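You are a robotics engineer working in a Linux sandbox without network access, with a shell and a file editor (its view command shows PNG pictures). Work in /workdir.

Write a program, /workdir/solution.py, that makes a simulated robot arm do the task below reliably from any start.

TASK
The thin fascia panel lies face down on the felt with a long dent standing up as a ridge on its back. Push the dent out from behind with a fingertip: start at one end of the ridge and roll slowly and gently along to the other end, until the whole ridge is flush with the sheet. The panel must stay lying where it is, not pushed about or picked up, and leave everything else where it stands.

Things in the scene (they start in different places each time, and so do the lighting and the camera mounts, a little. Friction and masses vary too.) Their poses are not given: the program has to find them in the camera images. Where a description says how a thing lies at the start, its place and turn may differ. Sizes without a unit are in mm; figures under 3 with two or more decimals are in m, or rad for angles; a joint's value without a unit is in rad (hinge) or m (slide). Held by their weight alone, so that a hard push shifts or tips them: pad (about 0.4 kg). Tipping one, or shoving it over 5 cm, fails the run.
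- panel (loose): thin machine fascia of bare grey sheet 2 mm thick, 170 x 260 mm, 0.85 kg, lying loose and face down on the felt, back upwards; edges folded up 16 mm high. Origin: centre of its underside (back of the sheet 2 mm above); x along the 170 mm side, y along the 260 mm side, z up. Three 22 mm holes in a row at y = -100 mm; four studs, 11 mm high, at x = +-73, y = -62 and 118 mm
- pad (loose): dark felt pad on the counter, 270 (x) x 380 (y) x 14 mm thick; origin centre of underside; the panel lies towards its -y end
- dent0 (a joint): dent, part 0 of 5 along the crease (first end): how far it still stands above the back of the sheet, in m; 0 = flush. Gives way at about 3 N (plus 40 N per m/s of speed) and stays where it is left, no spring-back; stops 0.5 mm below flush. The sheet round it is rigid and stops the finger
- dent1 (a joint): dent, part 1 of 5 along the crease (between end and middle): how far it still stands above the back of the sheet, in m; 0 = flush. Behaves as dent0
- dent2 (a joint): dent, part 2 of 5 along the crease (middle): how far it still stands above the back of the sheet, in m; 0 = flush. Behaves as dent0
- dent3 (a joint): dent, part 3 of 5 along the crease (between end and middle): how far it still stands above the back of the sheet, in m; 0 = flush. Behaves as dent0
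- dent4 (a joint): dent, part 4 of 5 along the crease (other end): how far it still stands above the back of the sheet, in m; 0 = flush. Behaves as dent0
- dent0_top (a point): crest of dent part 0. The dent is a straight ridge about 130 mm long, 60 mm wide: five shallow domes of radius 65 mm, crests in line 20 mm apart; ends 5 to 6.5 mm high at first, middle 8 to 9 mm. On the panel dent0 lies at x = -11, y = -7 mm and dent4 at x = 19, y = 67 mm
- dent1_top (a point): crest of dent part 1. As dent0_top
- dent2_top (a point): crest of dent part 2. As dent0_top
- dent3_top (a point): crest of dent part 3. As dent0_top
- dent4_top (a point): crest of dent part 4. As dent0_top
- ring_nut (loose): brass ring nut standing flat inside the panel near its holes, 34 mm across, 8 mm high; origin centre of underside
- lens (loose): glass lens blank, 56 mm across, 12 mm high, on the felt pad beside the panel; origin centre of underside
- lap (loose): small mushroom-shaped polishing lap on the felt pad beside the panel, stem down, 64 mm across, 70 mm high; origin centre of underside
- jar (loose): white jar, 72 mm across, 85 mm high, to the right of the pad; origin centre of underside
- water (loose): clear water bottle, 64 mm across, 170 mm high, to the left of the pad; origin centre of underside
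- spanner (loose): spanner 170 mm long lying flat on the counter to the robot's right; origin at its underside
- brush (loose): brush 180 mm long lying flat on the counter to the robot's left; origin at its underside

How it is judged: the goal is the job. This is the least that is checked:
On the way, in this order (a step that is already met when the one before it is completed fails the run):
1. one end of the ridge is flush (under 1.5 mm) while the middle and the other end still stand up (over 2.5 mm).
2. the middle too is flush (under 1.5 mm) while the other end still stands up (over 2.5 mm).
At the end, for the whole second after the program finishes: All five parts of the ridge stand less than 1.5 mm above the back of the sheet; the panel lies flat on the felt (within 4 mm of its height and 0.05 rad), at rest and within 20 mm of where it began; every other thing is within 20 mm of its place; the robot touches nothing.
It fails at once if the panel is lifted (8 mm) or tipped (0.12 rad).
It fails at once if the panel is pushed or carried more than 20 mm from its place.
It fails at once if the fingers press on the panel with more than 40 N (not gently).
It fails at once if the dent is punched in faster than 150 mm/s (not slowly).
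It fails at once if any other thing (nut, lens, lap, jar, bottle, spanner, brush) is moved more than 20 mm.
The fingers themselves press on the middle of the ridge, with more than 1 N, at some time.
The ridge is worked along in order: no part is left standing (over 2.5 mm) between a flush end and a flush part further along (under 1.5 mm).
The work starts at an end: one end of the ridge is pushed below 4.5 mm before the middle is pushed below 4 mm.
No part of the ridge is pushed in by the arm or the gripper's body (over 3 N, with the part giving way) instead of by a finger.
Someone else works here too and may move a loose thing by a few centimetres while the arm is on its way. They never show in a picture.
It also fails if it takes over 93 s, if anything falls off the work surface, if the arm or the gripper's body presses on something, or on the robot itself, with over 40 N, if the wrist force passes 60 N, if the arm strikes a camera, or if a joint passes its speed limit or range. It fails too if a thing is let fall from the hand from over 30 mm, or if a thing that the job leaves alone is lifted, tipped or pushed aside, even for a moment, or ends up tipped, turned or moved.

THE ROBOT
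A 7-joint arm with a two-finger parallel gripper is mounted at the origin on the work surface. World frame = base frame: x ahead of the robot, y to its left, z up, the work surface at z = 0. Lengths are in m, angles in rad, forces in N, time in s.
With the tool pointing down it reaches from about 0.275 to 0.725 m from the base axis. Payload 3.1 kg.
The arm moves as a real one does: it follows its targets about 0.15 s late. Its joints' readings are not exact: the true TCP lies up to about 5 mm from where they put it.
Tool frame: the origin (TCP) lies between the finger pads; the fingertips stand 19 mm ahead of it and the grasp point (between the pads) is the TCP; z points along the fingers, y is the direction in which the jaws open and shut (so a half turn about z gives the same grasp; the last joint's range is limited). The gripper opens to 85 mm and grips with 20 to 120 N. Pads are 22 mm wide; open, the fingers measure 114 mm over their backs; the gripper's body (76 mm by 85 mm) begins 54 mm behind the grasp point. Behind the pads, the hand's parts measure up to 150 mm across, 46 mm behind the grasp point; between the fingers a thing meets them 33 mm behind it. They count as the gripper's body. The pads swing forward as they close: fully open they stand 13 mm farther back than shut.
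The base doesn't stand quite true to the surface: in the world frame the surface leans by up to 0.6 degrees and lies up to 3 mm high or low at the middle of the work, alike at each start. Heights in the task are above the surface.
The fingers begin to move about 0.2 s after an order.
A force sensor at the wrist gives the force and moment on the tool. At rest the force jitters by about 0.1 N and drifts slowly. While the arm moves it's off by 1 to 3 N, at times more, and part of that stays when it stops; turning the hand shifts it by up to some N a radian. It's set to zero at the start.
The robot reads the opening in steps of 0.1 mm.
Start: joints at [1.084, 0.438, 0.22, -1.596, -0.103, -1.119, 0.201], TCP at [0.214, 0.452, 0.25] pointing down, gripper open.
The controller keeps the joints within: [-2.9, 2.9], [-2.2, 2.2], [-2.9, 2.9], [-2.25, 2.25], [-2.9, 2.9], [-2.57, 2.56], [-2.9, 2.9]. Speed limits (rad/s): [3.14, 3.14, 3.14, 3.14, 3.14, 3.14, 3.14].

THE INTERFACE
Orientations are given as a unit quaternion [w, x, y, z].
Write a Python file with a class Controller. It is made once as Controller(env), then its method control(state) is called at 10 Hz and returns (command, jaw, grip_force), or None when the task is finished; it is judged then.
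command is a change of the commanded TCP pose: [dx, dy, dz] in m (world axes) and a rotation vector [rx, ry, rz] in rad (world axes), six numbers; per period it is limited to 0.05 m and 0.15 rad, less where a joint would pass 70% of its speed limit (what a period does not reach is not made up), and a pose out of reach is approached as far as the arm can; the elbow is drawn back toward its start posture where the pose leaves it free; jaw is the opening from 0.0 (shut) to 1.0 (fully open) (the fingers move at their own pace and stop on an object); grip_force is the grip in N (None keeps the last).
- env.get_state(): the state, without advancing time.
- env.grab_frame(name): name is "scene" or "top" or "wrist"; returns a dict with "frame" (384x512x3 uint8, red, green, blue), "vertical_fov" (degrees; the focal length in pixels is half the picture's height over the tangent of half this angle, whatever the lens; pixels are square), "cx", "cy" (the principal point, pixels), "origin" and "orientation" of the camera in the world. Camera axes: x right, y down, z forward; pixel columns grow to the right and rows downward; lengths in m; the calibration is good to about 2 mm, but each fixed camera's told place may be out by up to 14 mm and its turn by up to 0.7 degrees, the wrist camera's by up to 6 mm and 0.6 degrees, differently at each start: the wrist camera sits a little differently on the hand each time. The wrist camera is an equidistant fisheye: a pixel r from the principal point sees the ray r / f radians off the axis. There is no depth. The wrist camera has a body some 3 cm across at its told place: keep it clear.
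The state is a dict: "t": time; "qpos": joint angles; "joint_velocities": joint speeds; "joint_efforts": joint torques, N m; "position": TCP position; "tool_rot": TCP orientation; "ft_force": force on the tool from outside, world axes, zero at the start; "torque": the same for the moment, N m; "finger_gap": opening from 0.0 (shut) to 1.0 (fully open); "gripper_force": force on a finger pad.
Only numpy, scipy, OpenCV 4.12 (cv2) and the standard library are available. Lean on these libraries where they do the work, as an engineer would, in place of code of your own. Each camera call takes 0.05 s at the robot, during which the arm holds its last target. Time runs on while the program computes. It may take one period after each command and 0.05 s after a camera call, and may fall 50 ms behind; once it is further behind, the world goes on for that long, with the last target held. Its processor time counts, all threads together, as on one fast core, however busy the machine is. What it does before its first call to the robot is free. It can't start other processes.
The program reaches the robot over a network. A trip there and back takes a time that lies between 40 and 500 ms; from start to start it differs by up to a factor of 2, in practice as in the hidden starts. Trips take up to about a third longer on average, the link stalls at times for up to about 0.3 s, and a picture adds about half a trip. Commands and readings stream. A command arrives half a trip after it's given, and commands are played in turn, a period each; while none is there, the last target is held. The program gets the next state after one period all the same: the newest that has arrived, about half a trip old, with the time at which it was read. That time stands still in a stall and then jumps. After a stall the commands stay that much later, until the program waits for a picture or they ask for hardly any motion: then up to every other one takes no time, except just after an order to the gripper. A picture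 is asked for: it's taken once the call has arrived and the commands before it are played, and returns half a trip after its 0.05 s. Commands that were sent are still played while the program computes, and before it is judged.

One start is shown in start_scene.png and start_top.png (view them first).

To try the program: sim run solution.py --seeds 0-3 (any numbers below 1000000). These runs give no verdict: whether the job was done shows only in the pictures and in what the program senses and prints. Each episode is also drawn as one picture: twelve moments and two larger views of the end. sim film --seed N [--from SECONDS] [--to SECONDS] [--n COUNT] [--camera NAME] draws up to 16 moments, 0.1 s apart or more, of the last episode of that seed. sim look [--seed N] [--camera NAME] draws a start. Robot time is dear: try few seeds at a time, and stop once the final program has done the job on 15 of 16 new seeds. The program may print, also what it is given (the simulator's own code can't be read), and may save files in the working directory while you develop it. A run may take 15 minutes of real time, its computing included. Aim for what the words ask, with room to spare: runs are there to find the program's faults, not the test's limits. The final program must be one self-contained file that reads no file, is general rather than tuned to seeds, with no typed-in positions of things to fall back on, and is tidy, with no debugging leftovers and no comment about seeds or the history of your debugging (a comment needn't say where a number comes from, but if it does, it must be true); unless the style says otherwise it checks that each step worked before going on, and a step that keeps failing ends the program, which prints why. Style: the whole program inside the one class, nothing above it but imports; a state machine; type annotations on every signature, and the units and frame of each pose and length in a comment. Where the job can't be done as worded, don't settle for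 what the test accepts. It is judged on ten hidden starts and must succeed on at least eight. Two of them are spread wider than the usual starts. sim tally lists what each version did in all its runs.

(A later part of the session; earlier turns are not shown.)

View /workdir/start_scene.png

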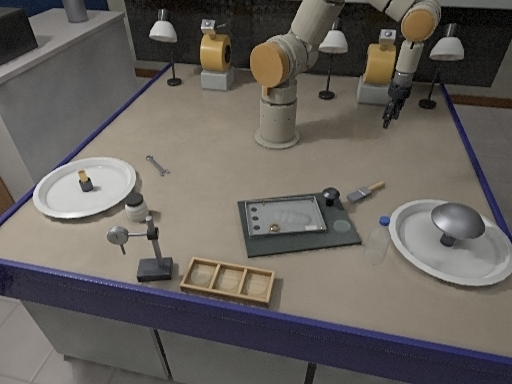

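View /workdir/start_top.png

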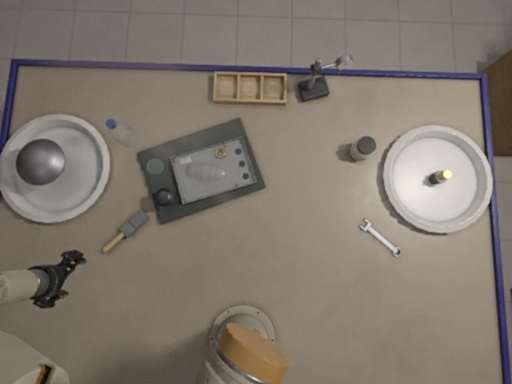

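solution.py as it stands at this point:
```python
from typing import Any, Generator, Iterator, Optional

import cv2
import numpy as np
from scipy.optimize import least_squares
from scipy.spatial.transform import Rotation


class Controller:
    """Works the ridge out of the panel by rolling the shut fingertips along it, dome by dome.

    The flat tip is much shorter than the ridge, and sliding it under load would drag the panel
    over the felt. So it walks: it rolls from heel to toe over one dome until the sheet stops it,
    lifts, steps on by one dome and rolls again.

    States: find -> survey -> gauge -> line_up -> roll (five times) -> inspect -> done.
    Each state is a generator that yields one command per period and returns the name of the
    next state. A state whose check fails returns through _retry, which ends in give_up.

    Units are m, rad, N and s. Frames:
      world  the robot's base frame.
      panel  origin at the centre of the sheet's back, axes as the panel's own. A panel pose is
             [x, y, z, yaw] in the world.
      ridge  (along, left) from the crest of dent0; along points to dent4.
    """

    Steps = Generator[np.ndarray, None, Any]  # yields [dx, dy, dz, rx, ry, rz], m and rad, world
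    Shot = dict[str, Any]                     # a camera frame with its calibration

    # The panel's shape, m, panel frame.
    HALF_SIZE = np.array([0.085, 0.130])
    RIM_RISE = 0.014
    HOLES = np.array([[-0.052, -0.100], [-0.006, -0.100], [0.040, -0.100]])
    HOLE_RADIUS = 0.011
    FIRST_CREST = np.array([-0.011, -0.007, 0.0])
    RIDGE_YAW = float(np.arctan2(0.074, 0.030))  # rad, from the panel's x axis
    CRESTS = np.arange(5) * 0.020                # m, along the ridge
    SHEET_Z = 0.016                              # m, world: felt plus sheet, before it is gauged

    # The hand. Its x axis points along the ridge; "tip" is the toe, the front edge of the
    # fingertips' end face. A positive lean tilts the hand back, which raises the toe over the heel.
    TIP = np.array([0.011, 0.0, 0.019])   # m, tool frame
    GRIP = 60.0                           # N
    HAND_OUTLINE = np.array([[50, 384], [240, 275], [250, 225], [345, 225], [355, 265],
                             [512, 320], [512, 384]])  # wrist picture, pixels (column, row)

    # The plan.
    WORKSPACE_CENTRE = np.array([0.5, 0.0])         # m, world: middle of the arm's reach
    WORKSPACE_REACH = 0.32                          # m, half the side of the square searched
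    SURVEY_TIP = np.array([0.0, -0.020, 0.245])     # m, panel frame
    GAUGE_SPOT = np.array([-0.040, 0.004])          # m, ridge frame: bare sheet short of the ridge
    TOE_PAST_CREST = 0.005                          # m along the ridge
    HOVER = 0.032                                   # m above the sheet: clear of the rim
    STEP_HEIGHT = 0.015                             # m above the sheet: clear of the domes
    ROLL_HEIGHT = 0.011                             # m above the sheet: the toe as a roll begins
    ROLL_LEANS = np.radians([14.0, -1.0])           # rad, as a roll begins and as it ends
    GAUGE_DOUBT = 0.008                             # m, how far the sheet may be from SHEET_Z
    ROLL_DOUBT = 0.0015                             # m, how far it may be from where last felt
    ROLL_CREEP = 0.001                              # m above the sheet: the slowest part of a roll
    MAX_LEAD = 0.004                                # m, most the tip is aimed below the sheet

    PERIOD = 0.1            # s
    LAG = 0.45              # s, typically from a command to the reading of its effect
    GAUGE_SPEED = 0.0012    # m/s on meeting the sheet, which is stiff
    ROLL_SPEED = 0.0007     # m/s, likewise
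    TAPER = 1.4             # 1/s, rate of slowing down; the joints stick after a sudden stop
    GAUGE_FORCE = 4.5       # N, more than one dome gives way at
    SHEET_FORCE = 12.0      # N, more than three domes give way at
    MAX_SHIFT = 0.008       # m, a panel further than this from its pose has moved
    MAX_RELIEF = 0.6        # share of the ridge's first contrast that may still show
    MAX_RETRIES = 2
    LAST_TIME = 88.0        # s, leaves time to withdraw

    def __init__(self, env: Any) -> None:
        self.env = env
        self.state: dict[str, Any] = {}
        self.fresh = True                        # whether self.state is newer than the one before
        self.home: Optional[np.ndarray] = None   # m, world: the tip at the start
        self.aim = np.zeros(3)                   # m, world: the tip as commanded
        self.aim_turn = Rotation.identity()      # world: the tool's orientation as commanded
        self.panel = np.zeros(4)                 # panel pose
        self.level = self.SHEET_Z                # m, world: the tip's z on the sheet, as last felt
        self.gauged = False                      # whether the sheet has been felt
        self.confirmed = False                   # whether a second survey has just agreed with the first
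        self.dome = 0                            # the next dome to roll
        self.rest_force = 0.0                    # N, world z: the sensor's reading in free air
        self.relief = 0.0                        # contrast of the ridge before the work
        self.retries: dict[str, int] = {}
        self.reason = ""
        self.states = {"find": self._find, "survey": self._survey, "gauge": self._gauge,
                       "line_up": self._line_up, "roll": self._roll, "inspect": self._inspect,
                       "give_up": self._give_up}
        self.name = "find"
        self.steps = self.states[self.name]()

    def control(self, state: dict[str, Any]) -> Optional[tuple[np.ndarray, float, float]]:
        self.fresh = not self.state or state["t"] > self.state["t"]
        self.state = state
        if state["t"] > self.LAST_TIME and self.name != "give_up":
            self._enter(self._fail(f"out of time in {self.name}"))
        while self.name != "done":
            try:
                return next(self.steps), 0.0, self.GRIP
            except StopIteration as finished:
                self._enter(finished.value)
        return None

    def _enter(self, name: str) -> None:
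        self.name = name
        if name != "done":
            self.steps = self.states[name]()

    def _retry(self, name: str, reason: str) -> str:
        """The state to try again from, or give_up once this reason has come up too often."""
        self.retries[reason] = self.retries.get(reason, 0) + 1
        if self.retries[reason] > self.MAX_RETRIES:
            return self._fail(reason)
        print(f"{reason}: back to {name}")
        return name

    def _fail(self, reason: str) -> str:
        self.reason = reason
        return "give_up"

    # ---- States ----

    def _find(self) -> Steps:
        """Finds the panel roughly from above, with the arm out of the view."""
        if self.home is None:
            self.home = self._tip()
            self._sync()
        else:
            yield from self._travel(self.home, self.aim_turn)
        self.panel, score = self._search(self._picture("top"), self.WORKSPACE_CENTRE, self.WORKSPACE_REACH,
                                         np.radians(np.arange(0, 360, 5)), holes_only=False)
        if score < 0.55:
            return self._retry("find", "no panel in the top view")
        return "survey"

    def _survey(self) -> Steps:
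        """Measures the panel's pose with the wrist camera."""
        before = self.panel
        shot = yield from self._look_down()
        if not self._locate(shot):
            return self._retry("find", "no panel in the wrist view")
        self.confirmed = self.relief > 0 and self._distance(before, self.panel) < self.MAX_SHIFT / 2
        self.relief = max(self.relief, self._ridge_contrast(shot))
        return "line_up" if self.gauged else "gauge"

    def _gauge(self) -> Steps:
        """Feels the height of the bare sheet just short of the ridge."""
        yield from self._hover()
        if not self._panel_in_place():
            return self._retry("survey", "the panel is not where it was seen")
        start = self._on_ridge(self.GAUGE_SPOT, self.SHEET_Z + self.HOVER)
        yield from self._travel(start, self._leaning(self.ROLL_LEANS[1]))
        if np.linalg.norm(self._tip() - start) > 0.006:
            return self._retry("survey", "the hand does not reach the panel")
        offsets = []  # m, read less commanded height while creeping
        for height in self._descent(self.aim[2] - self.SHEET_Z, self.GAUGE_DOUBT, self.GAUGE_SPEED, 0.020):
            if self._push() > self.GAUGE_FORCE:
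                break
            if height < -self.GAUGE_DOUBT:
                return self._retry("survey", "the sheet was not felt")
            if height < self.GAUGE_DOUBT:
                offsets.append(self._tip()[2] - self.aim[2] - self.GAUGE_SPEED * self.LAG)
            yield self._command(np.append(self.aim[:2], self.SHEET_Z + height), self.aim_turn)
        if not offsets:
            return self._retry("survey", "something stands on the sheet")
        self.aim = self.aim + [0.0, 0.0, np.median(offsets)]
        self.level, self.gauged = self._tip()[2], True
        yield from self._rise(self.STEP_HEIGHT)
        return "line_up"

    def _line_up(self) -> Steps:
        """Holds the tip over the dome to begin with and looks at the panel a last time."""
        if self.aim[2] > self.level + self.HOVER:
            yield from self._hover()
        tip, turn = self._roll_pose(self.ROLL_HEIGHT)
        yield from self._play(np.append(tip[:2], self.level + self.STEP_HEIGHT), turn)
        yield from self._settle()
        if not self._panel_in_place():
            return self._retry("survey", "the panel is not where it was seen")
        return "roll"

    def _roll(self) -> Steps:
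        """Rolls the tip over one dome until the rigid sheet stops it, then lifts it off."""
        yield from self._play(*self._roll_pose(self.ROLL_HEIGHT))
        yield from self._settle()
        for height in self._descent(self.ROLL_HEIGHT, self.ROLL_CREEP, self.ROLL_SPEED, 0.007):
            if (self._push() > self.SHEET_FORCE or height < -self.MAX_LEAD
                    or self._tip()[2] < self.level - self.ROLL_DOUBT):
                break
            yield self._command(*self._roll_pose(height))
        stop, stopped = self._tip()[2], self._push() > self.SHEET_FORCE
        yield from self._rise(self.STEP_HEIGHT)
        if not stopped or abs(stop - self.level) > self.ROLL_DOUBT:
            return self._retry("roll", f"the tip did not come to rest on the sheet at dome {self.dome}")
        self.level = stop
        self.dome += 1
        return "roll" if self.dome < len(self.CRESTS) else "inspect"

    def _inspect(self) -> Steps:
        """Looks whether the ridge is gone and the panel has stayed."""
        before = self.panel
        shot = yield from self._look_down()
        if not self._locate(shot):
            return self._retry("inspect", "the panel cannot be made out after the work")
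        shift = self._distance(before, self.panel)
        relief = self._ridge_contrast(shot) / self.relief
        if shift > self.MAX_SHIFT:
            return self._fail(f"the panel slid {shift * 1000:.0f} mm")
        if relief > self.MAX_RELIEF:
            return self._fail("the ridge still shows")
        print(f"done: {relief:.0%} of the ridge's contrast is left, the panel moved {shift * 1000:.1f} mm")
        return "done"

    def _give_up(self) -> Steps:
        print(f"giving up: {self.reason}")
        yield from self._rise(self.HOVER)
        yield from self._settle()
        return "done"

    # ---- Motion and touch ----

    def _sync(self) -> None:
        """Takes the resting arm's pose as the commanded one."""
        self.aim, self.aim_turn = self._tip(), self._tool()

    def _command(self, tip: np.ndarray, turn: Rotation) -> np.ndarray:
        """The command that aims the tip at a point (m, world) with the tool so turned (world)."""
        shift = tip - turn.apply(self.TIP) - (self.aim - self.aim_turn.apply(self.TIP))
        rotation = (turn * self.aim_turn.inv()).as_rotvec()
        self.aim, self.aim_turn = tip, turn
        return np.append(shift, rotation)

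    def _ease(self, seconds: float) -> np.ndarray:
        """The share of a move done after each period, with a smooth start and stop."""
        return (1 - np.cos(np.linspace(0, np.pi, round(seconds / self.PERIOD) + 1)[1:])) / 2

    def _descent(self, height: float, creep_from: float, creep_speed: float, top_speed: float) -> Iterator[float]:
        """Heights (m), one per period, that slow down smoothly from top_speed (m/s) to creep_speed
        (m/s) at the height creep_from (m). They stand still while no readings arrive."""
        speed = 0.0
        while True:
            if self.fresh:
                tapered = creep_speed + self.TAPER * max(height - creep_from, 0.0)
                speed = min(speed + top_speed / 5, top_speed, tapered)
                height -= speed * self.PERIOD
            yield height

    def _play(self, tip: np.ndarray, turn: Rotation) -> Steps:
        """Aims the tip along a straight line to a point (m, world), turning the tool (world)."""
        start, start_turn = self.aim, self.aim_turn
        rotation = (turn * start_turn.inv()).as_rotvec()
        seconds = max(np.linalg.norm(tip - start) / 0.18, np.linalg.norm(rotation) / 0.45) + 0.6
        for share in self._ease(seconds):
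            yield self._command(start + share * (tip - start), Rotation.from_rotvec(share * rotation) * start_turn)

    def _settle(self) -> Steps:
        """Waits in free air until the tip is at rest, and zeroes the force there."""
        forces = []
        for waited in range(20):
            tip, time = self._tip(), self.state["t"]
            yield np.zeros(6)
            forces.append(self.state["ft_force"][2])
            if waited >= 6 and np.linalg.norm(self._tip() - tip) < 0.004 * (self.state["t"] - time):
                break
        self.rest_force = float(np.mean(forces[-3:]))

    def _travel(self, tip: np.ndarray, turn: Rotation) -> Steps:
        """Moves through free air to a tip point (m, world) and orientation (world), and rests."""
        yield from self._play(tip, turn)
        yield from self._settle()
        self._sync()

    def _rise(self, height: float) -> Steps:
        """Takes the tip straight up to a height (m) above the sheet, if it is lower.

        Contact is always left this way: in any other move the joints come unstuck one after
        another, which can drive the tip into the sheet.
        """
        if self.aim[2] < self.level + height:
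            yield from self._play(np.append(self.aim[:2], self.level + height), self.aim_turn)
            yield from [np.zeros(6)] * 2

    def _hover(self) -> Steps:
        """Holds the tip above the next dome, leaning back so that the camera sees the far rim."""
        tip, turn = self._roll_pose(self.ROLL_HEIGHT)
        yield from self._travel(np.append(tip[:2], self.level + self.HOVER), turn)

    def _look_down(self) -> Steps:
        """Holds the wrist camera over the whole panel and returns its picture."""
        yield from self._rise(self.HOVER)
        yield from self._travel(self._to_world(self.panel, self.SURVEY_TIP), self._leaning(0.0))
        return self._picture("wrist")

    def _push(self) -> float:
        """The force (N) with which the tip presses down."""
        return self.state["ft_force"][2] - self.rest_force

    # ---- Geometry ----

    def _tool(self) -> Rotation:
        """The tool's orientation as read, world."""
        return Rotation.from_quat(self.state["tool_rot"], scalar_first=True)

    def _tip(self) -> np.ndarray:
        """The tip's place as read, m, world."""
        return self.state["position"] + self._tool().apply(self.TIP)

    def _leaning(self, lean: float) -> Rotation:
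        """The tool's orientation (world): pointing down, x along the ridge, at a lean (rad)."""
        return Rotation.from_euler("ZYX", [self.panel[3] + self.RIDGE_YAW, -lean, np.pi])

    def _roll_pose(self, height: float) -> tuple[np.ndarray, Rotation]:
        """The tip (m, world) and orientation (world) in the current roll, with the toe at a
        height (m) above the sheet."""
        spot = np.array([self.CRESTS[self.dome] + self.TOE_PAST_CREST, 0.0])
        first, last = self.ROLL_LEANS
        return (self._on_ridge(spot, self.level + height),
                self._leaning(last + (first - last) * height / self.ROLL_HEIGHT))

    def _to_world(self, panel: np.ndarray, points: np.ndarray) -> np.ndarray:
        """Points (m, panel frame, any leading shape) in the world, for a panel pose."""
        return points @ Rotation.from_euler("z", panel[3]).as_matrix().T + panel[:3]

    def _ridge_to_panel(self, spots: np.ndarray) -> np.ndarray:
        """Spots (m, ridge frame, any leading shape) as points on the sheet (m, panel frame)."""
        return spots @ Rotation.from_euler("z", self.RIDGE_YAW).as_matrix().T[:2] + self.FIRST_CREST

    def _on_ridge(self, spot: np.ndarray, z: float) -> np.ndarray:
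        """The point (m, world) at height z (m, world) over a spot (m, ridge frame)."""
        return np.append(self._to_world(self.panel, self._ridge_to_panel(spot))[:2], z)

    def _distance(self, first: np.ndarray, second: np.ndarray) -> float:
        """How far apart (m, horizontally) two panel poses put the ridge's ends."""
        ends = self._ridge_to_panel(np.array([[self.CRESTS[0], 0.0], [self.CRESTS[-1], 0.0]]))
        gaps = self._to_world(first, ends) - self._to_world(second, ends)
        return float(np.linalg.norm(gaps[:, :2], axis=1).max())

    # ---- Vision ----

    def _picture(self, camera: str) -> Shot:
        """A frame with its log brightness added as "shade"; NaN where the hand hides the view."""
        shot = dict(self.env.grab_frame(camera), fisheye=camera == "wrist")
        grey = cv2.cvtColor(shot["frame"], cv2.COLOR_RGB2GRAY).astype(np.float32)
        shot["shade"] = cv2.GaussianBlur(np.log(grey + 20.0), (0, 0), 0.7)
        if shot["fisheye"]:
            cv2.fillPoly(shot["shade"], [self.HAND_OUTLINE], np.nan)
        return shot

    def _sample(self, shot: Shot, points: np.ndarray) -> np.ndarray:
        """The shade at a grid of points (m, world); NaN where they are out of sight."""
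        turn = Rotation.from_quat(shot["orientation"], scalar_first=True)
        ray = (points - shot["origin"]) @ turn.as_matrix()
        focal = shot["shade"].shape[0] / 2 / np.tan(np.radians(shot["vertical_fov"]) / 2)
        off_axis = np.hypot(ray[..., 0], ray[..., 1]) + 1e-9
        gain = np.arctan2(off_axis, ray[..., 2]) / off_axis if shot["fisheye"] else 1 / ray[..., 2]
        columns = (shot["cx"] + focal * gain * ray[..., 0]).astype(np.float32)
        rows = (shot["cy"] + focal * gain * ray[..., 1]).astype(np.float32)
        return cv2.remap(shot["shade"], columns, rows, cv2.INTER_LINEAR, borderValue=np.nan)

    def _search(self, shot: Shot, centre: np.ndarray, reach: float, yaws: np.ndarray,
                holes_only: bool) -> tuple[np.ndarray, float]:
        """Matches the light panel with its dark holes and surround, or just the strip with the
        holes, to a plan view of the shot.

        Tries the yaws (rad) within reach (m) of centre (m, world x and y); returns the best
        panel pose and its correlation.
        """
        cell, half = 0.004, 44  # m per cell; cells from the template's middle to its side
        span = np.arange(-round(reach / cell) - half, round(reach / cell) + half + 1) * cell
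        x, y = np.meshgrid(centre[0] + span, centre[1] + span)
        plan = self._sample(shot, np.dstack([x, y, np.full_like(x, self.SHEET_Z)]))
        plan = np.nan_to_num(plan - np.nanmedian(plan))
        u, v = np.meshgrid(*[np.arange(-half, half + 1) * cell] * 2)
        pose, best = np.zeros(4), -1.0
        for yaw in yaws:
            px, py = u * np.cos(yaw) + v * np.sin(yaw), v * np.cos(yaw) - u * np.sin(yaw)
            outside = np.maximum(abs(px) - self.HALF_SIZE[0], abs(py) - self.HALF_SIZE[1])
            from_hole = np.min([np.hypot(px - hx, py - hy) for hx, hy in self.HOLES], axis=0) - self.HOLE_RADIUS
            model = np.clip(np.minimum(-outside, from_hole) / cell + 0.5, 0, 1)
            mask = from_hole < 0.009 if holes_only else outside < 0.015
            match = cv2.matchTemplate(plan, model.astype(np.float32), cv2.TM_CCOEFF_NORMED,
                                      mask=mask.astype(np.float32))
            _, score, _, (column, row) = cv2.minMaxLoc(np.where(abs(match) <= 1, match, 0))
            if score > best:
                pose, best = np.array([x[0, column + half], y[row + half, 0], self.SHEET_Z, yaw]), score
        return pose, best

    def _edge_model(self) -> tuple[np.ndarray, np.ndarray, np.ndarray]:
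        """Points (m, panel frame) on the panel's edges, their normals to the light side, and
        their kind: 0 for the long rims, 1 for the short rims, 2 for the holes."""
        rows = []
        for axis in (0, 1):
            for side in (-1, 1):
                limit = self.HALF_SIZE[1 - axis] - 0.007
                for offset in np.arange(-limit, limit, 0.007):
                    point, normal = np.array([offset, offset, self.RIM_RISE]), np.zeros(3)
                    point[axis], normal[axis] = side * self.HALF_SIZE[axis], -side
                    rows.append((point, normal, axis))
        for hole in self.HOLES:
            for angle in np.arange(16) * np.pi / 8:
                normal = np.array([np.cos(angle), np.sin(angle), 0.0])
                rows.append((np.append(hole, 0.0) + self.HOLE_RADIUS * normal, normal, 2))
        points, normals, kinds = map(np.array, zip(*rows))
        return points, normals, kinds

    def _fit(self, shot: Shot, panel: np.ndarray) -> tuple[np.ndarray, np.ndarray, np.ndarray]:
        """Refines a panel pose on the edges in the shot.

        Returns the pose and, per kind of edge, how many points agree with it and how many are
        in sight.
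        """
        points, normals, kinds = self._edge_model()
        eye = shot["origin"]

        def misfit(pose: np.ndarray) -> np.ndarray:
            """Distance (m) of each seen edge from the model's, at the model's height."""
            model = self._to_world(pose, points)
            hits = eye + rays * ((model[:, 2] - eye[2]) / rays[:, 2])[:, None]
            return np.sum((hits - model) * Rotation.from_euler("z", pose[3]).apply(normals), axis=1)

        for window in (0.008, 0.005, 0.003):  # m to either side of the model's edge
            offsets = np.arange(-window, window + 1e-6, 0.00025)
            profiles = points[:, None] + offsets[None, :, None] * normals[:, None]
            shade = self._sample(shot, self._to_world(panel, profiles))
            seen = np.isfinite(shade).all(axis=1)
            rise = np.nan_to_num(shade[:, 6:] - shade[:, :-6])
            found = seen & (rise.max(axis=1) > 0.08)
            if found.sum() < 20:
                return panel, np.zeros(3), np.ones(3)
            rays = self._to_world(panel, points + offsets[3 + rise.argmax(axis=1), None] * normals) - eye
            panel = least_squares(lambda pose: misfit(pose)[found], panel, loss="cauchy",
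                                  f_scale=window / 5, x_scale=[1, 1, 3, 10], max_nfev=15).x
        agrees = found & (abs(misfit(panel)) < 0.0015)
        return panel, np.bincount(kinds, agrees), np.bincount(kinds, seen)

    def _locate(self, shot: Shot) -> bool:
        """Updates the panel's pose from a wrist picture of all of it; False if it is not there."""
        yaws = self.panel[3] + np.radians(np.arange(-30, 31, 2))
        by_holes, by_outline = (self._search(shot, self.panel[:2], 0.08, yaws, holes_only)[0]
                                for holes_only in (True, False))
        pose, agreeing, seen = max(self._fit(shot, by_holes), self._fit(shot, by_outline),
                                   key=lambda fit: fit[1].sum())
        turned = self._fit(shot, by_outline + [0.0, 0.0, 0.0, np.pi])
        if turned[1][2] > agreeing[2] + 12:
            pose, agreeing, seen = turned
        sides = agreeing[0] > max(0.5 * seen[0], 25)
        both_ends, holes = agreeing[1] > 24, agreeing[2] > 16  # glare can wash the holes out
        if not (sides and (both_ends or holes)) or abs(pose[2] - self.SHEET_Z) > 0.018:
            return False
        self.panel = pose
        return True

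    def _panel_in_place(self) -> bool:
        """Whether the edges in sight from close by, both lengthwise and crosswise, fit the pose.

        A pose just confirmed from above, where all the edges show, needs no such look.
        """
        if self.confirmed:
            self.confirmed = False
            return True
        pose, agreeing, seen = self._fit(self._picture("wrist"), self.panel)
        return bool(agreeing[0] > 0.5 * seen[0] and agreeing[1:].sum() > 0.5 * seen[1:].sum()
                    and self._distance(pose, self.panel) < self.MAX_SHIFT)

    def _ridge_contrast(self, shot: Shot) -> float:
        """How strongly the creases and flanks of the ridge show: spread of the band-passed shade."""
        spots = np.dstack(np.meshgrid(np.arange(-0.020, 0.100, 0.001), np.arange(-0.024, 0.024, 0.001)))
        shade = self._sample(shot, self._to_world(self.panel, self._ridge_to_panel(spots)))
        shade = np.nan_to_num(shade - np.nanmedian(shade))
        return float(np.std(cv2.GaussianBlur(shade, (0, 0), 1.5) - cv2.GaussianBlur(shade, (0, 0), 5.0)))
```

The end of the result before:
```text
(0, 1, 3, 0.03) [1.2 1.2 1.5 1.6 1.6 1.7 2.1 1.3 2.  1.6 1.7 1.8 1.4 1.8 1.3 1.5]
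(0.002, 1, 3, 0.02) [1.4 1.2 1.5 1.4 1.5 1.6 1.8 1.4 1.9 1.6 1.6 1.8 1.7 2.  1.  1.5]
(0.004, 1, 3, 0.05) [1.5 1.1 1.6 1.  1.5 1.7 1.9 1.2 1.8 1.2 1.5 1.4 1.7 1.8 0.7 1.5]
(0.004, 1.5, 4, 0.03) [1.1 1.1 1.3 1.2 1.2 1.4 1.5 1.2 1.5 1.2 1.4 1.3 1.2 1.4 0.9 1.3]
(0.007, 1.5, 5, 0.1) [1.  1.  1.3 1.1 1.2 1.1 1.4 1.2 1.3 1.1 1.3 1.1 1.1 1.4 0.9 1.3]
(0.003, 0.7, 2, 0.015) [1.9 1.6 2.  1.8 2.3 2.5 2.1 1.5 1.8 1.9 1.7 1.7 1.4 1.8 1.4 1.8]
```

```bash
cd /workdir; cat > ed.py <<'E'
s=open('solution.py').read()
def rep(a,b):
    global s
    assert s.count(a)==1,a
    s=s.replace(a,b)
s=s[:s.index('    def _panel_in_place')]+'''    def _detail(self, shot: Shot, points: np.ndarray, fine: float, coarse: float) -> np.ndarray:
        """The shade at a grid of points (m, panel frame), band-passed between two blurs (in grid
        cells); zero where they are out of sight."""
        shade = self._sample(shot, self._to_world(self.panel, points))
        seen = np.isfinite(shade).astype(np.float32)
        sharp, soft = (cv2.GaussianBlur(np.nan_to_num(shade), (0, 0), blur)
                       / (cv2.GaussianBlur(seen, (0, 0), blur) + 1e-6) for blur in (fine, coarse))
        return (sharp - soft) * seen

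    def _panel_in_place(self) -> bool:
        """Whether a close look matches the survey picture best without a shift.

        A pose that a second survey has just confirmed needs no such look.
        """
        if self.confirmed:
            self.confirmed = False
            return True
        cell, margin = 0.002, 30  # m per cell; cells of shift tried to each side
        x, y = np.meshgrid(*[np.arange(-n, n + 1) * cell for n in (self.HALF_SIZE / cell).astype(int) + 2 + margin])
        points = np.dstack([x, y, np.full_like(x, 0.003)])
        then, now = (np.clip(self._detail(shot, points, 0.7, 2.0), -0.015, 0.015)
                     for shot in (self.survey_shot, self._picture("wrist")))
        match = cv2.matchTemplate(then, now[margin:-margin, margin:-margin], cv2.TM_CCORR)
        return bool(np.linalg.norm(np.array(cv2.minMaxLoc(match)[3]) - margin) * cell < self.MAX_SHIFT)

    def _ridge_contrast(self, shot: Shot) -> float:
        """How strongly the creases and flanks of the ridge show."""
        spots = np.dstack(np.meshgrid(np.arange(-0.020, 0.100, 0.001), np.arange(-0.024, 0.024, 0.001)))
        return float(np.std(self._detail(shot, self._ridge_to_panel(spots), 1.5, 5.0)))
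'''
rep('''        self.confirmed = self.relief > 0 and self._distance(before, self.panel) < self.MAX_SHIFT / 2
        self.relief = max(self.relief, self._ridge_contrast(shot))
''','''        self.confirmed = bool(self.survey_shot) and self._distance(before, self.panel) < self.MAX_SHIFT / 2
        self.survey_shot, self.relief = shot, self._ridge_contrast(shot)
''')
rep('''        self.relief = 0.0 ''','''        self.survey_shot: dict[str, Any] = {}    # the picture that the pose was measured in
        self.relief = 0.0 ''')
open('solution.py','w').write(s)
E
python3 ed.py; python3 mkdev.py; cp dev.py inj.py; cat >> inj.py <<'E'
Dev=Controller
class Controller(Dev):
    """pretend the panel was elsewhere when it was surveyed"""
    n=0
    def _enter(s,name):
        when='gauge' if int(s.fr[0][1]['origin'][0]*1e6)%2 else 'line_up'
        if name==when and not s.n:
            s.n=1; d=np.array([.012,-.026,0]); s.panel=s.panel+np.r_[d,0]
            s.survey_shot=dict(s.survey_shot,origin=s.survey_shot['origin']+d); print('INJECT')
        super()._enter(name)
E
sim run inj.py --seeds 14,16
```

```text
seed 14: ran (80.33 s, 1.1 s of it while the program computed)
  peaks (forces smoothed over 0.04 s; joint_speed as a share of its limit): {'wrist_N': 15.28, 'joint_speed': 0.26}
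  printed:
    search [ 544. -164.   16.   25.] 0.84
    0.0 survey 16.00 | fit survey [ 547.7 -178.7   22.2   23.7] [72. 26. 29.] [72. 26. 31.]
    fit survey [ 547.7 -178.7   22.2   23.7] [72. 26. 29.] [72. 26. 31.]
    INJECT
    6.4 gauge 16.00 | the panel is not where it was seen: back to survey
    9.6 survey 16.00 | fit survey [ 547.7 -179.1   22.2   23.7] [68. 31. 46.] [68. 31. 48.]
    fit survey [ 547.7 -179.1   22.2   23.7] [68. 31. 46.] [68. 31. 48.]
    12.4 gauge 16.00 | 25.5 line_up 20.02 | 27.4 roll 20.02 | 37.5 roll 19.51 | 47.6 roll 19.38 | 57.6 roll 19.26 | 66.3 roll 19.19 | 74.8 inspect 19.04 | fit inspect [ 547.7 -179.    22.4   23.7] [71. 28. 43.] [71. 28. 45.]
    fit inspect [ 547.7 -179.    22.4   23.7] [71. 28. 44.] [71. 28. 45.]
    done: 19% of the ridge's contrast is left, the panel moved 0.1 mm
    78.3 done 19.04 | id 302551
    gauge Fz 10.6 Fh 3.0; line_up Fz 0.6 Fh 1.4; roll Fz 15.4 Fh 3.7; 
seed 16: ran (73.78 s, 0.92 s of it while the program computed)
  peaks (forces smoothed over 0.04 s; joint_speed as a share of its limit): {'wrist_N': 16.8, 'joint_speed': 0.2}
  printed:
    search [ 528. -120.   16.  355.] 0.89
    0.0 survey 16.00 | fit survey [ 535.1 -117.1   24.2  356.6] [71. 27. 34.] [71. 27. 43.]
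    fit survey [ 535.1 -117.1   24.3  356.6] [71. 27. 31.] [71. 27. 43.]
    6.4 gauge 16.00 | INJECT
    20.3 line_up 19.09 | the panel is not where it was seen: back to survey
    22.3 survey 19.09 | fit survey [ 535.1 -117.4   23.7  356.5] [69. 29. 36.] [69. 32. 48.]
    fit survey [ 535.2 -117.4   23.7  356.5] [69. 30. 38.] [69. 32. 48.]
    26.3 line_up 19.09 | 30.9 roll 19.09 | 38.3 roll 19.12 | 45.6 roll 19.12 | 53.0 roll 19.12 | 60.5 roll 19.10 | 68.0 inspect 19.07 | fit inspect [ 535.2 -117.    24.1  356.5] [71. 27. 28.] [71. 27. 44.]
    fit inspect [ 535.2 -117.    24.2  356.6] [72. 27. 27.] [72. 27. 44.]
    done: 25% of the ridge's contrast is left, the panel moved 0.4 mm
    71.5 done 19.07 | id 277580
    gauge Fz 14.7 Fh 4.0; line_up Fz 2.2 Fh 2.5; roll Fz 16.4 Fh 5.3; 
seed 14 drawn, picture: /workdir/pics/film_21_14.png
seed 16 drawn, picture: /workdir/pics/film_21_16.png
2 run
```

```bash
cd /workdir; python3 - <<'E'
s=open('solution.py').read()
a='''        yield from self._settle()
        self._sync()
'''
assert s.count(a)==1
s=s.replace(a,'''        yield from self._settle()
        if not self.gauged:  # gauging ties the commanded height to the read one more closely
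            self._sync()
''')
open('solution.py','w').write(s)
E
cat solution.py; sim film --seed 16 --camera wrist --from 30 --to 69 --n 16
```

```text
from typing import Any, Generator, Iterator, Optional

import cv2
import numpy as np
from scipy.optimize import least_squares
from scipy.spatial.transform import Rotation


class Controller:
    """Works the ridge out of the panel by rolling the shut fingertips along it, dome by dome.

    The flat tip is much shorter than the ridge, and sliding it under load would drag the panel
    over the felt. So it walks: it rolls from heel to toe over one dome until the sheet stops it,
    lifts, steps on by one dome and rolls again.

    States: find -> survey -> gauge -> line_up -> roll (five times) -> inspect -> done.
    Each state is a generator that yields one command per period and returns the name of the
    next state. A state whose check fails returns through _retry, which ends in give_up.

    Units are m, rad, N and s. Frames:
      world  the robot's base frame.
      panel  origin at the centre of the sheet's back, axes as the panel's own. A panel pose is
             [x, y, z, yaw] in the world.
      ridge  (along, left) from the crest of dent0; along points to dent4.
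    """

    Steps = Generator[np.ndarray, None, Any]  # yields [dx, dy, dz, rx, ry, rz], m and rad, world
    Shot = dict[str, Any]                     # a camera frame with its calibration

    # The panel's shape, m, panel frame.
    HALF_SIZE = np.array([0.085, 0.130])
    RIM_RISE = 0.014
    HOLES = np.array([[-0.052, -0.100], [-0.006, -0.100], [0.040, -0.100]])
    HOLE_RADIUS = 0.011
    FIRST_CREST = np.array([-0.011, -0.007, 0.0])
    RIDGE_YAW = float(np.arctan2(0.074, 0.030))  # rad, from the panel's x axis
    CRESTS = np.arange(5) * 0.020                # m, along the ridge
    SHEET_Z = 0.016                              # m, world: felt plus sheet, before it is gauged

    # The hand. Its x axis points along the ridge; "tip" is the toe, the front edge of the
    # fingertips' end face. A positive lean tilts the hand back, which raises the toe over the heel.
    TIP = np.array([0.011, 0.0, 0.019])   # m, tool frame
    GRIP = 60.0                           # N
    HAND_OUTLINE = np.array([[50, 384], [240, 275], [250, 225], [345, 225], [355, 265],
                             [512, 320], [512, 384]])  # wrist picture, pixels (column, row)

    # The plan.
    WORKSPACE_CENTRE = np.array([0.5, 0.0])         # m, world: middle of the arm's reach
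    WORKSPACE_REACH = 0.32                          # m, half the side of the square searched
    SURVEY_TIP = np.array([0.0, -0.020, 0.245])     # m, panel frame
    GAUGE_SPOT = np.array([-0.040, 0.004])          # m, ridge frame: bare sheet short of the ridge
    TOE_PAST_CREST = 0.005                          # m along the ridge
    HOVER = 0.032                                   # m above the sheet: clear of the rim
    STEP_HEIGHT = 0.015                             # m above the sheet: clear of the domes
    ROLL_HEIGHT = 0.011                             # m above the sheet: the toe as a roll begins
    ROLL_LEANS = np.radians([14.0, -1.0])           # rad, as a roll begins and as it ends
    GAUGE_DOUBT = 0.008                             # m, how far the sheet may be from SHEET_Z
    ROLL_DOUBT = 0.0015                             # m, how far it may be from where last felt
    ROLL_CREEP = 0.001                              # m above the sheet: the slowest part of a roll
    MAX_LEAD = 0.004                                # m, most the tip is aimed below the sheet

    PERIOD = 0.1            # s
    LAG = 0.45              # s, typically from a command to the reading of its effect
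    GAUGE_SPEED = 0.0012    # m/s on meeting the sheet, which is stiff
    ROLL_SPEED = 0.0007     # m/s, likewise
    TAPER = 1.4             # 1/s, rate of slowing down; the joints stick after a sudden stop
    GAUGE_FORCE = 4.5       # N, more than one dome gives way at
    SHEET_FORCE = 12.0      # N, more than three domes give way at
    MAX_SHIFT = 0.008       # m, a panel further than this from its pose has moved
    MAX_RELIEF = 0.6        # share of the ridge's first contrast that may still show
    MAX_RETRIES = 2
    LAST_TIME = 88.0        # s, leaves time to withdraw

    def __init__(self, env: Any) -> None:
        self.env = env
        self.state: dict[str, Any] = {}
        self.fresh = True                        # whether self.state is newer than the one before
        self.home: Optional[np.ndarray] = None   # m, world: the tip at the start
        self.aim = np.zeros(3)                   # m, world: the tip as commanded
        self.aim_turn = Rotation.identity()      # world: the tool's orientation as commanded
        self.panel = np.zeros(4)                 # panel pose
        self.level = self.SHEET_Z                # m, world: the tip's z on the sheet, as last felt
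        self.gauged = False                      # whether the sheet has been felt
        self.confirmed = False                   # whether a second survey has just agreed with the first
        self.dome = 0                            # the next dome to roll
        self.rest_force = 0.0                    # N, world z: the sensor's reading in free air
        self.survey_shot: dict[str, Any] = {}    # the picture that the pose was measured in
        self.relief = 0.0                        # contrast of the ridge before the work
        self.retries: dict[str, int] = {}
        self.reason = ""
        self.states = {"find": self._find, "survey": self._survey, "gauge": self._gauge,
                       "line_up": self._line_up, "roll": self._roll, "inspect": self._inspect,
                       "give_up": self._give_up}
        self.name = "find"
        self.steps = self.states[self.name]()

    def control(self, state: dict[str, Any]) -> Optional[tuple[np.ndarray, float, float]]:
        self.fresh = not self.state or state["t"] > self.state["t"]
        self.state = state
        if state["t"] > self.LAST_TIME and self.name != "give_up":
            self._enter(self._fail(f"out of time in {self.name}"))
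        while self.name != "done":
            try:
                return next(self.steps), 0.0, self.GRIP
            except StopIteration as finished:
                self._enter(finished.value)
        return None

    def _enter(self, name: str) -> None:
        self.name = name
        if name != "done":
            self.steps = self.states[name]()

    def _retry(self, name: str, reason: str) -> str:
        """The state to try again from, or give_up once this reason has come up too often."""
        self.retries[reason] = self.retries.get(reason, 0) + 1
        if self.retries[reason] > self.MAX_RETRIES:
            return self._fail(reason)
        print(f"{reason}: back to {name}")
        return name

    def _fail(self, reason: str) -> str:
        self.reason = reason
        return "give_up"

    # ---- States ----

    def _find(self) -> Steps:
        """Finds the panel roughly from above, with the arm out of the view."""
        if self.home is None:
            self.home = self._tip()
            self._sync()
        else:
            yield from self._travel(self.home, self.aim_turn)
        self.panel, score = self._search(self._picture("top"), self.WORKSPACE_CENTRE, self.WORKSPACE_REACH,
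                                         np.radians(np.arange(0, 360, 5)), holes_only=False)
        if score < 0.55:
            return self._retry("find", "no panel in the top view")
        return "survey"

    def _survey(self) -> Steps:
        """Measures the panel's pose with the wrist camera."""
        before = self.panel
        shot = yield from self._look_down()
        if not self._locate(shot):
            return self._retry("find", "no panel in the wrist view")
        self.confirmed = bool(self.survey_shot) and self._distance(before, self.panel) < self.MAX_SHIFT / 2
        self.survey_shot, self.relief = shot, self._ridge_contrast(shot)
        return "line_up" if self.gauged else "gauge"

    def _gauge(self) -> Steps:
        """Feels the height of the bare sheet just short of the ridge."""
        yield from self._hover()
        if not self._panel_in_place():
            return self._retry("survey", "the panel is not where it was seen")
        start = self._on_ridge(self.GAUGE_SPOT, self.SHEET_Z + self.HOVER)
        yield from self._travel(start, self._leaning(self.ROLL_LEANS[1]))
        if np.linalg.norm(self._tip() - start) > 0.006:
            return self._retry("survey", "the hand does not reach the panel")
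        offsets = []  # m, read less commanded height while creeping
        for height in self._descent(self.aim[2] - self.SHEET_Z, self.GAUGE_DOUBT, self.GAUGE_SPEED, 0.020):
            if self._push() > self.GAUGE_FORCE:
                break
            if height < -self.GAUGE_DOUBT:
                return self._retry("survey", "the sheet was not felt")
            if height < self.GAUGE_DOUBT:
                offsets.append(self._tip()[2] - self.aim[2] - self.GAUGE_SPEED * self.LAG)
            yield self._command(np.append(self.aim[:2], self.SHEET_Z + height), self.aim_turn)
        if not offsets:
            return self._retry("survey", "something stands on the sheet")
        self.aim = self.aim + [0.0, 0.0, np.median(offsets)]
        self.level, self.gauged = self._tip()[2], True
        yield from self._rise(self.STEP_HEIGHT)
        return "line_up"

    def _line_up(self) -> Steps:
        """Holds the tip over the dome to begin with and looks at the panel a last time."""
        if self.aim[2] > self.level + self.HOVER:
            yield from self._hover()
        tip, turn = self._roll_pose(self.ROLL_HEIGHT)
        yield from self._play(np.append(tip[:2], self.level + self.STEP_HEIGHT), turn)
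        yield from self._settle()
        if not self._panel_in_place():
            return self._retry("survey", "the panel is not where it was seen")
        return "roll"

    def _roll(self) -> Steps:
        """Rolls the tip over one dome until the rigid sheet stops it, then lifts it off."""
        yield from self._play(*self._roll_pose(self.ROLL_HEIGHT))
        yield from self._settle()
        for height in self._descent(self.ROLL_HEIGHT, self.ROLL_CREEP, self.ROLL_SPEED, 0.007):
            if (self._push() > self.SHEET_FORCE or height < -self.MAX_LEAD
                    or self._tip()[2] < self.level - self.ROLL_DOUBT):
                break
            yield self._command(*self._roll_pose(height))
        stop, stopped = self._tip()[2], self._push() > self.SHEET_FORCE
        yield from self._rise(self.STEP_HEIGHT)
        if not stopped or abs(stop - self.level) > self.ROLL_DOUBT:
            return self._retry("roll", f"the tip did not come to rest on the sheet at dome {self.dome}")
        self.level = stop
        self.dome += 1
        return "roll" if self.dome < len(self.CRESTS) else "inspect"

    def _inspect(self) -> Steps:
        """Looks whether the ridge is gone and the panel has stayed."""
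        before = self.panel
        shot = yield from self._look_down()
        if not self._locate(shot):
            return self._retry("inspect", "the panel cannot be made out after the work")
        shift = self._distance(before, self.panel)
        relief = self._ridge_contrast(shot) / self.relief
        if shift > self.MAX_SHIFT:
            return self._fail(f"the panel slid {shift * 1000:.0f} mm")
        if relief > self.MAX_RELIEF:
            return self._fail("the ridge still shows")
        print(f"done: {relief:.0%} of the ridge's contrast is left, the panel moved {shift * 1000:.1f} mm")
        return "done"

    def _give_up(self) -> Steps:
        print(f"giving up: {self.reason}")
        yield from self._rise(self.HOVER)
        yield from self._settle()
        return "done"

    # ---- Motion and touch ----

    def _sync(self) -> None:
        """Takes the resting arm's pose as the commanded one."""
        self.aim, self.aim_turn = self._tip(), self._tool()

    def _command(self, tip: np.ndarray, turn: Rotation) -> np.ndarray:
        """The command that aims the tip at a point (m, world) with the tool so turned (world)."""
        shift = tip - turn.apply(self.TIP) - (self.aim - self.aim_turn.apply(self.TIP))
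        rotation = (turn * self.aim_turn.inv()).as_rotvec()
        self.aim, self.aim_turn = tip, turn
        return np.append(shift, rotation)

    def _ease(self, seconds: float) -> np.ndarray:
        """The share of a move done after each period, with a smooth start and stop."""
        return (1 - np.cos(np.linspace(0, np.pi, round(seconds / self.PERIOD) + 1)[1:])) / 2

    def _descent(self, height: float, creep_from: float, creep_speed: float, top_speed: float) -> Iterator[float]:
        """Heights (m), one per period, that slow down smoothly from top_speed (m/s) to creep_speed
        (m/s) at the height creep_from (m). They stand still while no readings arrive."""
        speed = 0.0
        while True:
            if self.fresh:
                tapered = creep_speed + self.TAPER * max(height - creep_from, 0.0)
                speed = min(speed + top_speed / 5, top_speed, tapered)
                height -= speed * self.PERIOD
            yield height

    def _play(self, tip: np.ndarray, turn: Rotation) -> Steps:
        """Aims the tip along a straight line to a point (m, world), turning the tool (world)."""
        start, start_turn = self.aim, self.aim_turn
        rotation = (turn * start_turn.inv()).as_rotvec()
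        seconds = max(np.linalg.norm(tip - start) / 0.18, np.linalg.norm(rotation) / 0.45) + 0.6
        for share in self._ease(seconds):
            yield self._command(start + share * (tip - start), Rotation.from_rotvec(share * rotation) * start_turn)

    def _settle(self) -> Steps:
        """Waits in free air until the tip is at rest, and zeroes the force there."""
        forces = []
        for waited in range(20):
            tip, time = self._tip(), self.state["t"]
            yield np.zeros(6)
            forces.append(self.state["ft_force"][2])
            if waited >= 6 and np.linalg.norm(self._tip() - tip) < 0.004 * (self.state["t"] - time):
                break
        self.rest_force = float(np.mean(forces[-3:]))

    def _travel(self, tip: np.ndarray, turn: Rotation) -> Steps:
        """Moves through free air to a tip point (m, world) and orientation (world), and rests."""
        yield from self._play(tip, turn)
        yield from self._settle()
        if not self.gauged:  # gauging ties the commanded height to the read one more closely
            self._sync()

    def _rise(self, height: float) -> Steps:
        """Takes the tip straight up to a height (m) above the sheet, if it is lower.

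        Contact is always left this way: in any other move the joints come unstuck one after
        another, which can drive the tip into the sheet.
        """
        if self.aim[2] < self.level + height:
            yield from self._play(np.append(self.aim[:2], self.level + height), self.aim_turn)
            yield from [np.zeros(6)] * 2

    def _hover(self) -> Steps:
        """Holds the tip above the next dome, leaning back so that the camera sees the far rim."""
        tip, turn = self._roll_pose(self.ROLL_HEIGHT)
        yield from self._travel(np.append(tip[:2], self.level + self.HOVER), turn)

    def _look_down(self) -> Steps:
        """Holds the wrist camera over the whole panel and returns its picture."""
        yield from self._rise(self.HOVER)
        yield from self._travel(self._to_world(self.panel, self.SURVEY_TIP), self._leaning(0.0))
        return self._picture("wrist")

    def _push(self) -> float:
        """The force (N) with which the tip presses down."""
        return self.state["ft_force"][2] - self.rest_force

    # ---- Geometry ----

    def _tool(self) -> Rotation:
        """The tool's orientation as read, world."""
        return Rotation.from_quat(self.state["tool_rot"], scalar_first=True)

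    def _tip(self) -> np.ndarray:
        """The tip's place as read, m, world."""
        return self.state["position"] + self._tool().apply(self.TIP)

    def _leaning(self, lean: float) -> Rotation:
        """The tool's orientation (world): pointing down, x along the ridge, at a lean (rad)."""
        return Rotation.from_euler("ZYX", [self.panel[3] + self.RIDGE_YAW, -lean, np.pi])

    def _roll_pose(self, height: float) -> tuple[np.ndarray, Rotation]:
        """The tip (m, world) and orientation (world) in the current roll, with the toe at a
        height (m) above the sheet."""
        spot = np.array([self.CRESTS[self.dome] + self.TOE_PAST_CREST, 0.0])
        first, last = self.ROLL_LEANS
        return (self._on_ridge(spot, self.level + height),
                self._leaning(last + (first - last) * height / self.ROLL_HEIGHT))

    def _to_world(self, panel: np.ndarray, points: np.ndarray) -> np.ndarray:
        """Points (m, panel frame, any leading shape) in the world, for a panel pose."""
        return points @ Rotation.from_euler("z", panel[3]).as_matrix().T + panel[:3]

    def _ridge_to_panel(self, spots: np.ndarray) -> np.ndarray:
        """Spots (m, ridge frame, any leading shape) as points on the sheet (m, panel frame)."""
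        return spots @ Rotation.from_euler("z", self.RIDGE_YAW).as_matrix().T[:2] + self.FIRST_CREST

    def _on_ridge(self, spot: np.ndarray, z: float) -> np.ndarray:
        """The point (m, world) at height z (m, world) over a spot (m, ridge frame)."""
        return np.append(self._to_world(self.panel, self._ridge_to_panel(spot))[:2], z)

    def _distance(self, first: np.ndarray, second: np.ndarray) -> float:
        """How far apart (m, horizontally) two panel poses put the ridge's ends."""
        ends = self._ridge_to_panel(np.array([[self.CRESTS[0], 0.0], [self.CRESTS[-1], 0.0]]))
        gaps = self._to_world(first, ends) - self._to_world(second, ends)
        return float(np.linalg.norm(gaps[:, :2], axis=1).max())

    # ---- Vision ----

    def _picture(self, camera: str) -> Shot:
        """A frame with its log brightness added as "shade"; NaN where the hand hides the view."""
        shot = dict(self.env.grab_frame(camera), fisheye=camera == "wrist")
        grey = cv2.cvtColor(shot["frame"], cv2.COLOR_RGB2GRAY).astype(np.float32)
        shot["shade"] = cv2.GaussianBlur(np.log(grey + 20.0), (0, 0), 0.7)
        if shot["fisheye"]:
            cv2.fillPoly(shot["shade"], [self.HAND_OUTLINE], np.nan)
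        return shot

    def _sample(self, shot: Shot, points: np.ndarray) -> np.ndarray:
        """The shade at a grid of points (m, world); NaN where they are out of sight."""
        turn = Rotation.from_quat(shot["orientation"], scalar_first=True)
        ray = (points - shot["origin"]) @ turn.as_matrix()
        focal = shot["shade"].shape[0] / 2 / np.tan(np.radians(shot["vertical_fov"]) / 2)
        off_axis = np.hypot(ray[..., 0], ray[..., 1]) + 1e-9
        gain = np.arctan2(off_axis, ray[..., 2]) / off_axis if shot["fisheye"] else 1 / ray[..., 2]
        columns = (shot["cx"] + focal * gain * ray[..., 0]).astype(np.float32)
        rows = (shot["cy"] + focal * gain * ray[..., 1]).astype(np.float32)
        return cv2.remap(shot["shade"], columns, rows, cv2.INTER_LINEAR, borderValue=np.nan)

    def _search(self, shot: Shot, centre: np.ndarray, reach: float, yaws: np.ndarray,
                holes_only: bool) -> tuple[np.ndarray, float]:
        """Matches the light panel with its dark holes and surround, or just the strip with the
        holes, to a plan view of the shot.

        Tries the yaws (rad) within reach (m) of centre (m, world x and y); returns the best
        panel pose and its correlation.
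        """
        cell, half = 0.004, 44  # m per cell; cells from the template's middle to its side
        span = np.arange(-round(reach / cell) - half, round(reach / cell) + half + 1) * cell
        x, y = np.meshgrid(centre[0] + span, centre[1] + span)
        plan = self._sample(shot, np.dstack([x, y, np.full_like(x, self.SHEET_Z)]))
        plan = np.nan_to_num(plan - np.nanmedian(plan))
        u, v = np.meshgrid(*[np.arange(-half, half + 1) * cell] * 2)
        pose, best = np.zeros(4), -1.0
        for yaw in yaws:
            px, py = u * np.cos(yaw) + v * np.sin(yaw), v * np.cos(yaw) - u * np.sin(yaw)
            outside = np.maximum(abs(px) - self.HALF_SIZE[0], abs(py) - self.HALF_SIZE[1])
            from_hole = np.min([np.hypot(px - hx, py - hy) for hx, hy in self.HOLES], axis=0) - self.HOLE_RADIUS
            model = np.clip(np.minimum(-outside, from_hole) / cell + 0.5, 0, 1)
            mask = from_hole < 0.009 if holes_only else outside < 0.015
            match = cv2.matchTemplate(plan, model.astype(np.float32), cv2.TM_CCOEFF_NORMED,
                                      mask=mask.astype(np.float32))
            _, score, _, (column, row) = cv2.minMaxLoc(np.where(abs(match) <= 1, match, 0))
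            if score > best:
                pose, best = np.array([x[0, column + half], y[row + half, 0], self.SHEET_Z, yaw]), score
        return pose, best

    def _edge_model(self) -> tuple[np.ndarray, np.ndarray, np.ndarray]:
        """Points (m, panel frame) on the panel's edges, their normals to the light side, and
        their kind: 0 for the long rims, 1 for the short rims, 2 for the holes."""
        rows = []
        for axis in (0, 1):
            for side in (-1, 1):
                limit = self.HALF_SIZE[1 - axis] - 0.007
                for offset in np.arange(-limit, limit, 0.007):
                    point, normal = np.array([offset, offset, self.RIM_RISE]), np.zeros(3)
                    point[axis], normal[axis] = side * self.HALF_SIZE[axis], -side
                    rows.append((point, normal, axis))
        for hole in self.HOLES:
            for angle in np.arange(16) * np.pi / 8:
                normal = np.array([np.cos(angle), np.sin(angle), 0.0])
                rows.append((np.append(hole, 0.0) + self.HOLE_RADIUS * normal, normal, 2))
        points, normals, kinds = map(np.array, zip(*rows))
        return points, normals, kinds

    def _fit(self, shot: Shot, panel: np.ndarray) -> tuple[np.ndarray, np.ndarray, np.ndarray]:
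        """Refines a panel pose on the edges in the shot.

        Returns the pose and, per kind of edge, how many points agree with it and how many are
        in sight.
        """
        points, normals, kinds = self._edge_model()
        eye = shot["origin"]

        def misfit(pose: np.ndarray) -> np.ndarray:
            """Distance (m) of each seen edge from the model's, at the model's height."""
            model = self._to_world(pose, points)
            hits = eye + rays * ((model[:, 2] - eye[2]) / rays[:, 2])[:, None]
            return np.sum((hits - model) * Rotation.from_euler("z", pose[3]).apply(normals), axis=1)

        for window in (0.008, 0.005, 0.003):  # m to either side of the model's edge
            offsets = np.arange(-window, window + 1e-6, 0.00025)
            profiles = points[:, None] + offsets[None, :, None] * normals[:, None]
            shade = self._sample(shot, self._to_world(panel, profiles))
            seen = np.isfinite(shade).all(axis=1)
            rise = np.nan_to_num(shade[:, 6:] - shade[:, :-6])
            found = seen & (rise.max(axis=1) > 0.08)
            if found.sum() < 20:
                return panel, np.zeros(3), np.ones(3)
            rays = self._to_world(panel, points + offsets[3 + rise.argmax(axis=1), None] * normals) - eye
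            panel = least_squares(lambda pose: misfit(pose)[found], panel, loss="cauchy",
                                  f_scale=window / 5, x_scale=[1, 1, 3, 10], max_nfev=15).x
        agrees = found & (abs(misfit(panel)) < 0.0015)
        return panel, np.bincount(kinds, agrees), np.bincount(kinds, seen)

    def _locate(self, shot: Shot) -> bool:
        """Updates the panel's pose from a wrist picture of all of it; False if it is not there."""
        yaws = self.panel[3] + np.radians(np.arange(-30, 31, 2))
        by_holes, by_outline = (self._search(shot, self.panel[:2], 0.08, yaws, holes_only)[0]
                                for holes_only in (True, False))
        pose, agreeing, seen = max(self._fit(shot, by_holes), self._fit(shot, by_outline),
                                   key=lambda fit: fit[1].sum())
        turned = self._fit(shot, by_outline + [0.0, 0.0, 0.0, np.pi])
        if turned[1][2] > agreeing[2] + 12:
            pose, agreeing, seen = turned
        sides = agreeing[0] > max(0.5 * seen[0], 25)
        both_ends, holes = agreeing[1] > 24, agreeing[2] > 16  # glare can wash the holes out
        if not (sides and (both_ends or holes)) or abs(pose[2] - self.SHEET_Z) > 0.018:
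            return False
        self.panel = pose
        return True

    def _detail(self, shot: Shot, points: np.ndarray, fine: float, coarse: float) -> np.ndarray:
        """The shade at a grid of points (m, panel frame), band-passed between two blurs (in grid
        cells); zero where they are out of sight."""
        shade = self._sample(shot, self._to_world(self.panel, points))
        seen = np.isfinite(shade).astype(np.float32)
        sharp, soft = (cv2.GaussianBlur(np.nan_to_num(shade), (0, 0), blur)
                       / (cv2.GaussianBlur(seen, (0, 0), blur) + 1e-6) for blur in (fine, coarse))
        return (sharp - soft) * seen

    def _panel_in_place(self) -> bool:
        """Whether a close look matches the survey picture best without a shift.

        A pose that a second survey has just confirmed needs no such look.
        """
        if self.confirmed:
            self.confirmed = False
            return True
        cell, margin = 0.002, 30  # m per cell; cells of shift tried to each side
        x, y = np.meshgrid(*[np.arange(-n, n + 1) * cell for n in (self.HALF_SIZE / cell).astype(int) + 2 + margin])
        points = np.dstack([x, y, np.full_like(x, 0.003)])
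        then, now = (np.clip(self._detail(shot, points, 0.7, 2.0), -0.015, 0.015)
                     for shot in (self.survey_shot, self._picture("wrist")))
        match = cv2.matchTemplate(then, now[margin:-margin, margin:-margin], cv2.TM_CCORR)
        return bool(np.linalg.norm(np.array(cv2.minMaxLoc(match)[3]) - margin) * cell < self.MAX_SHIFT)

    def _ridge_contrast(self, shot: Shot) -> float:
        """How strongly the creases and flanks of the ridge show."""
        spots = np.dstack(np.meshgrid(np.arange(-0.020, 0.100, 0.001), np.arange(-0.024, 0.024, 0.001)))
        return float(np.std(self._detail(shot, self._ridge_to_panel(spots), 1.5, 5.0)))
picture: /workdir/pics/part_0_16.png
```

View /workdir/pics/part_0_16.png

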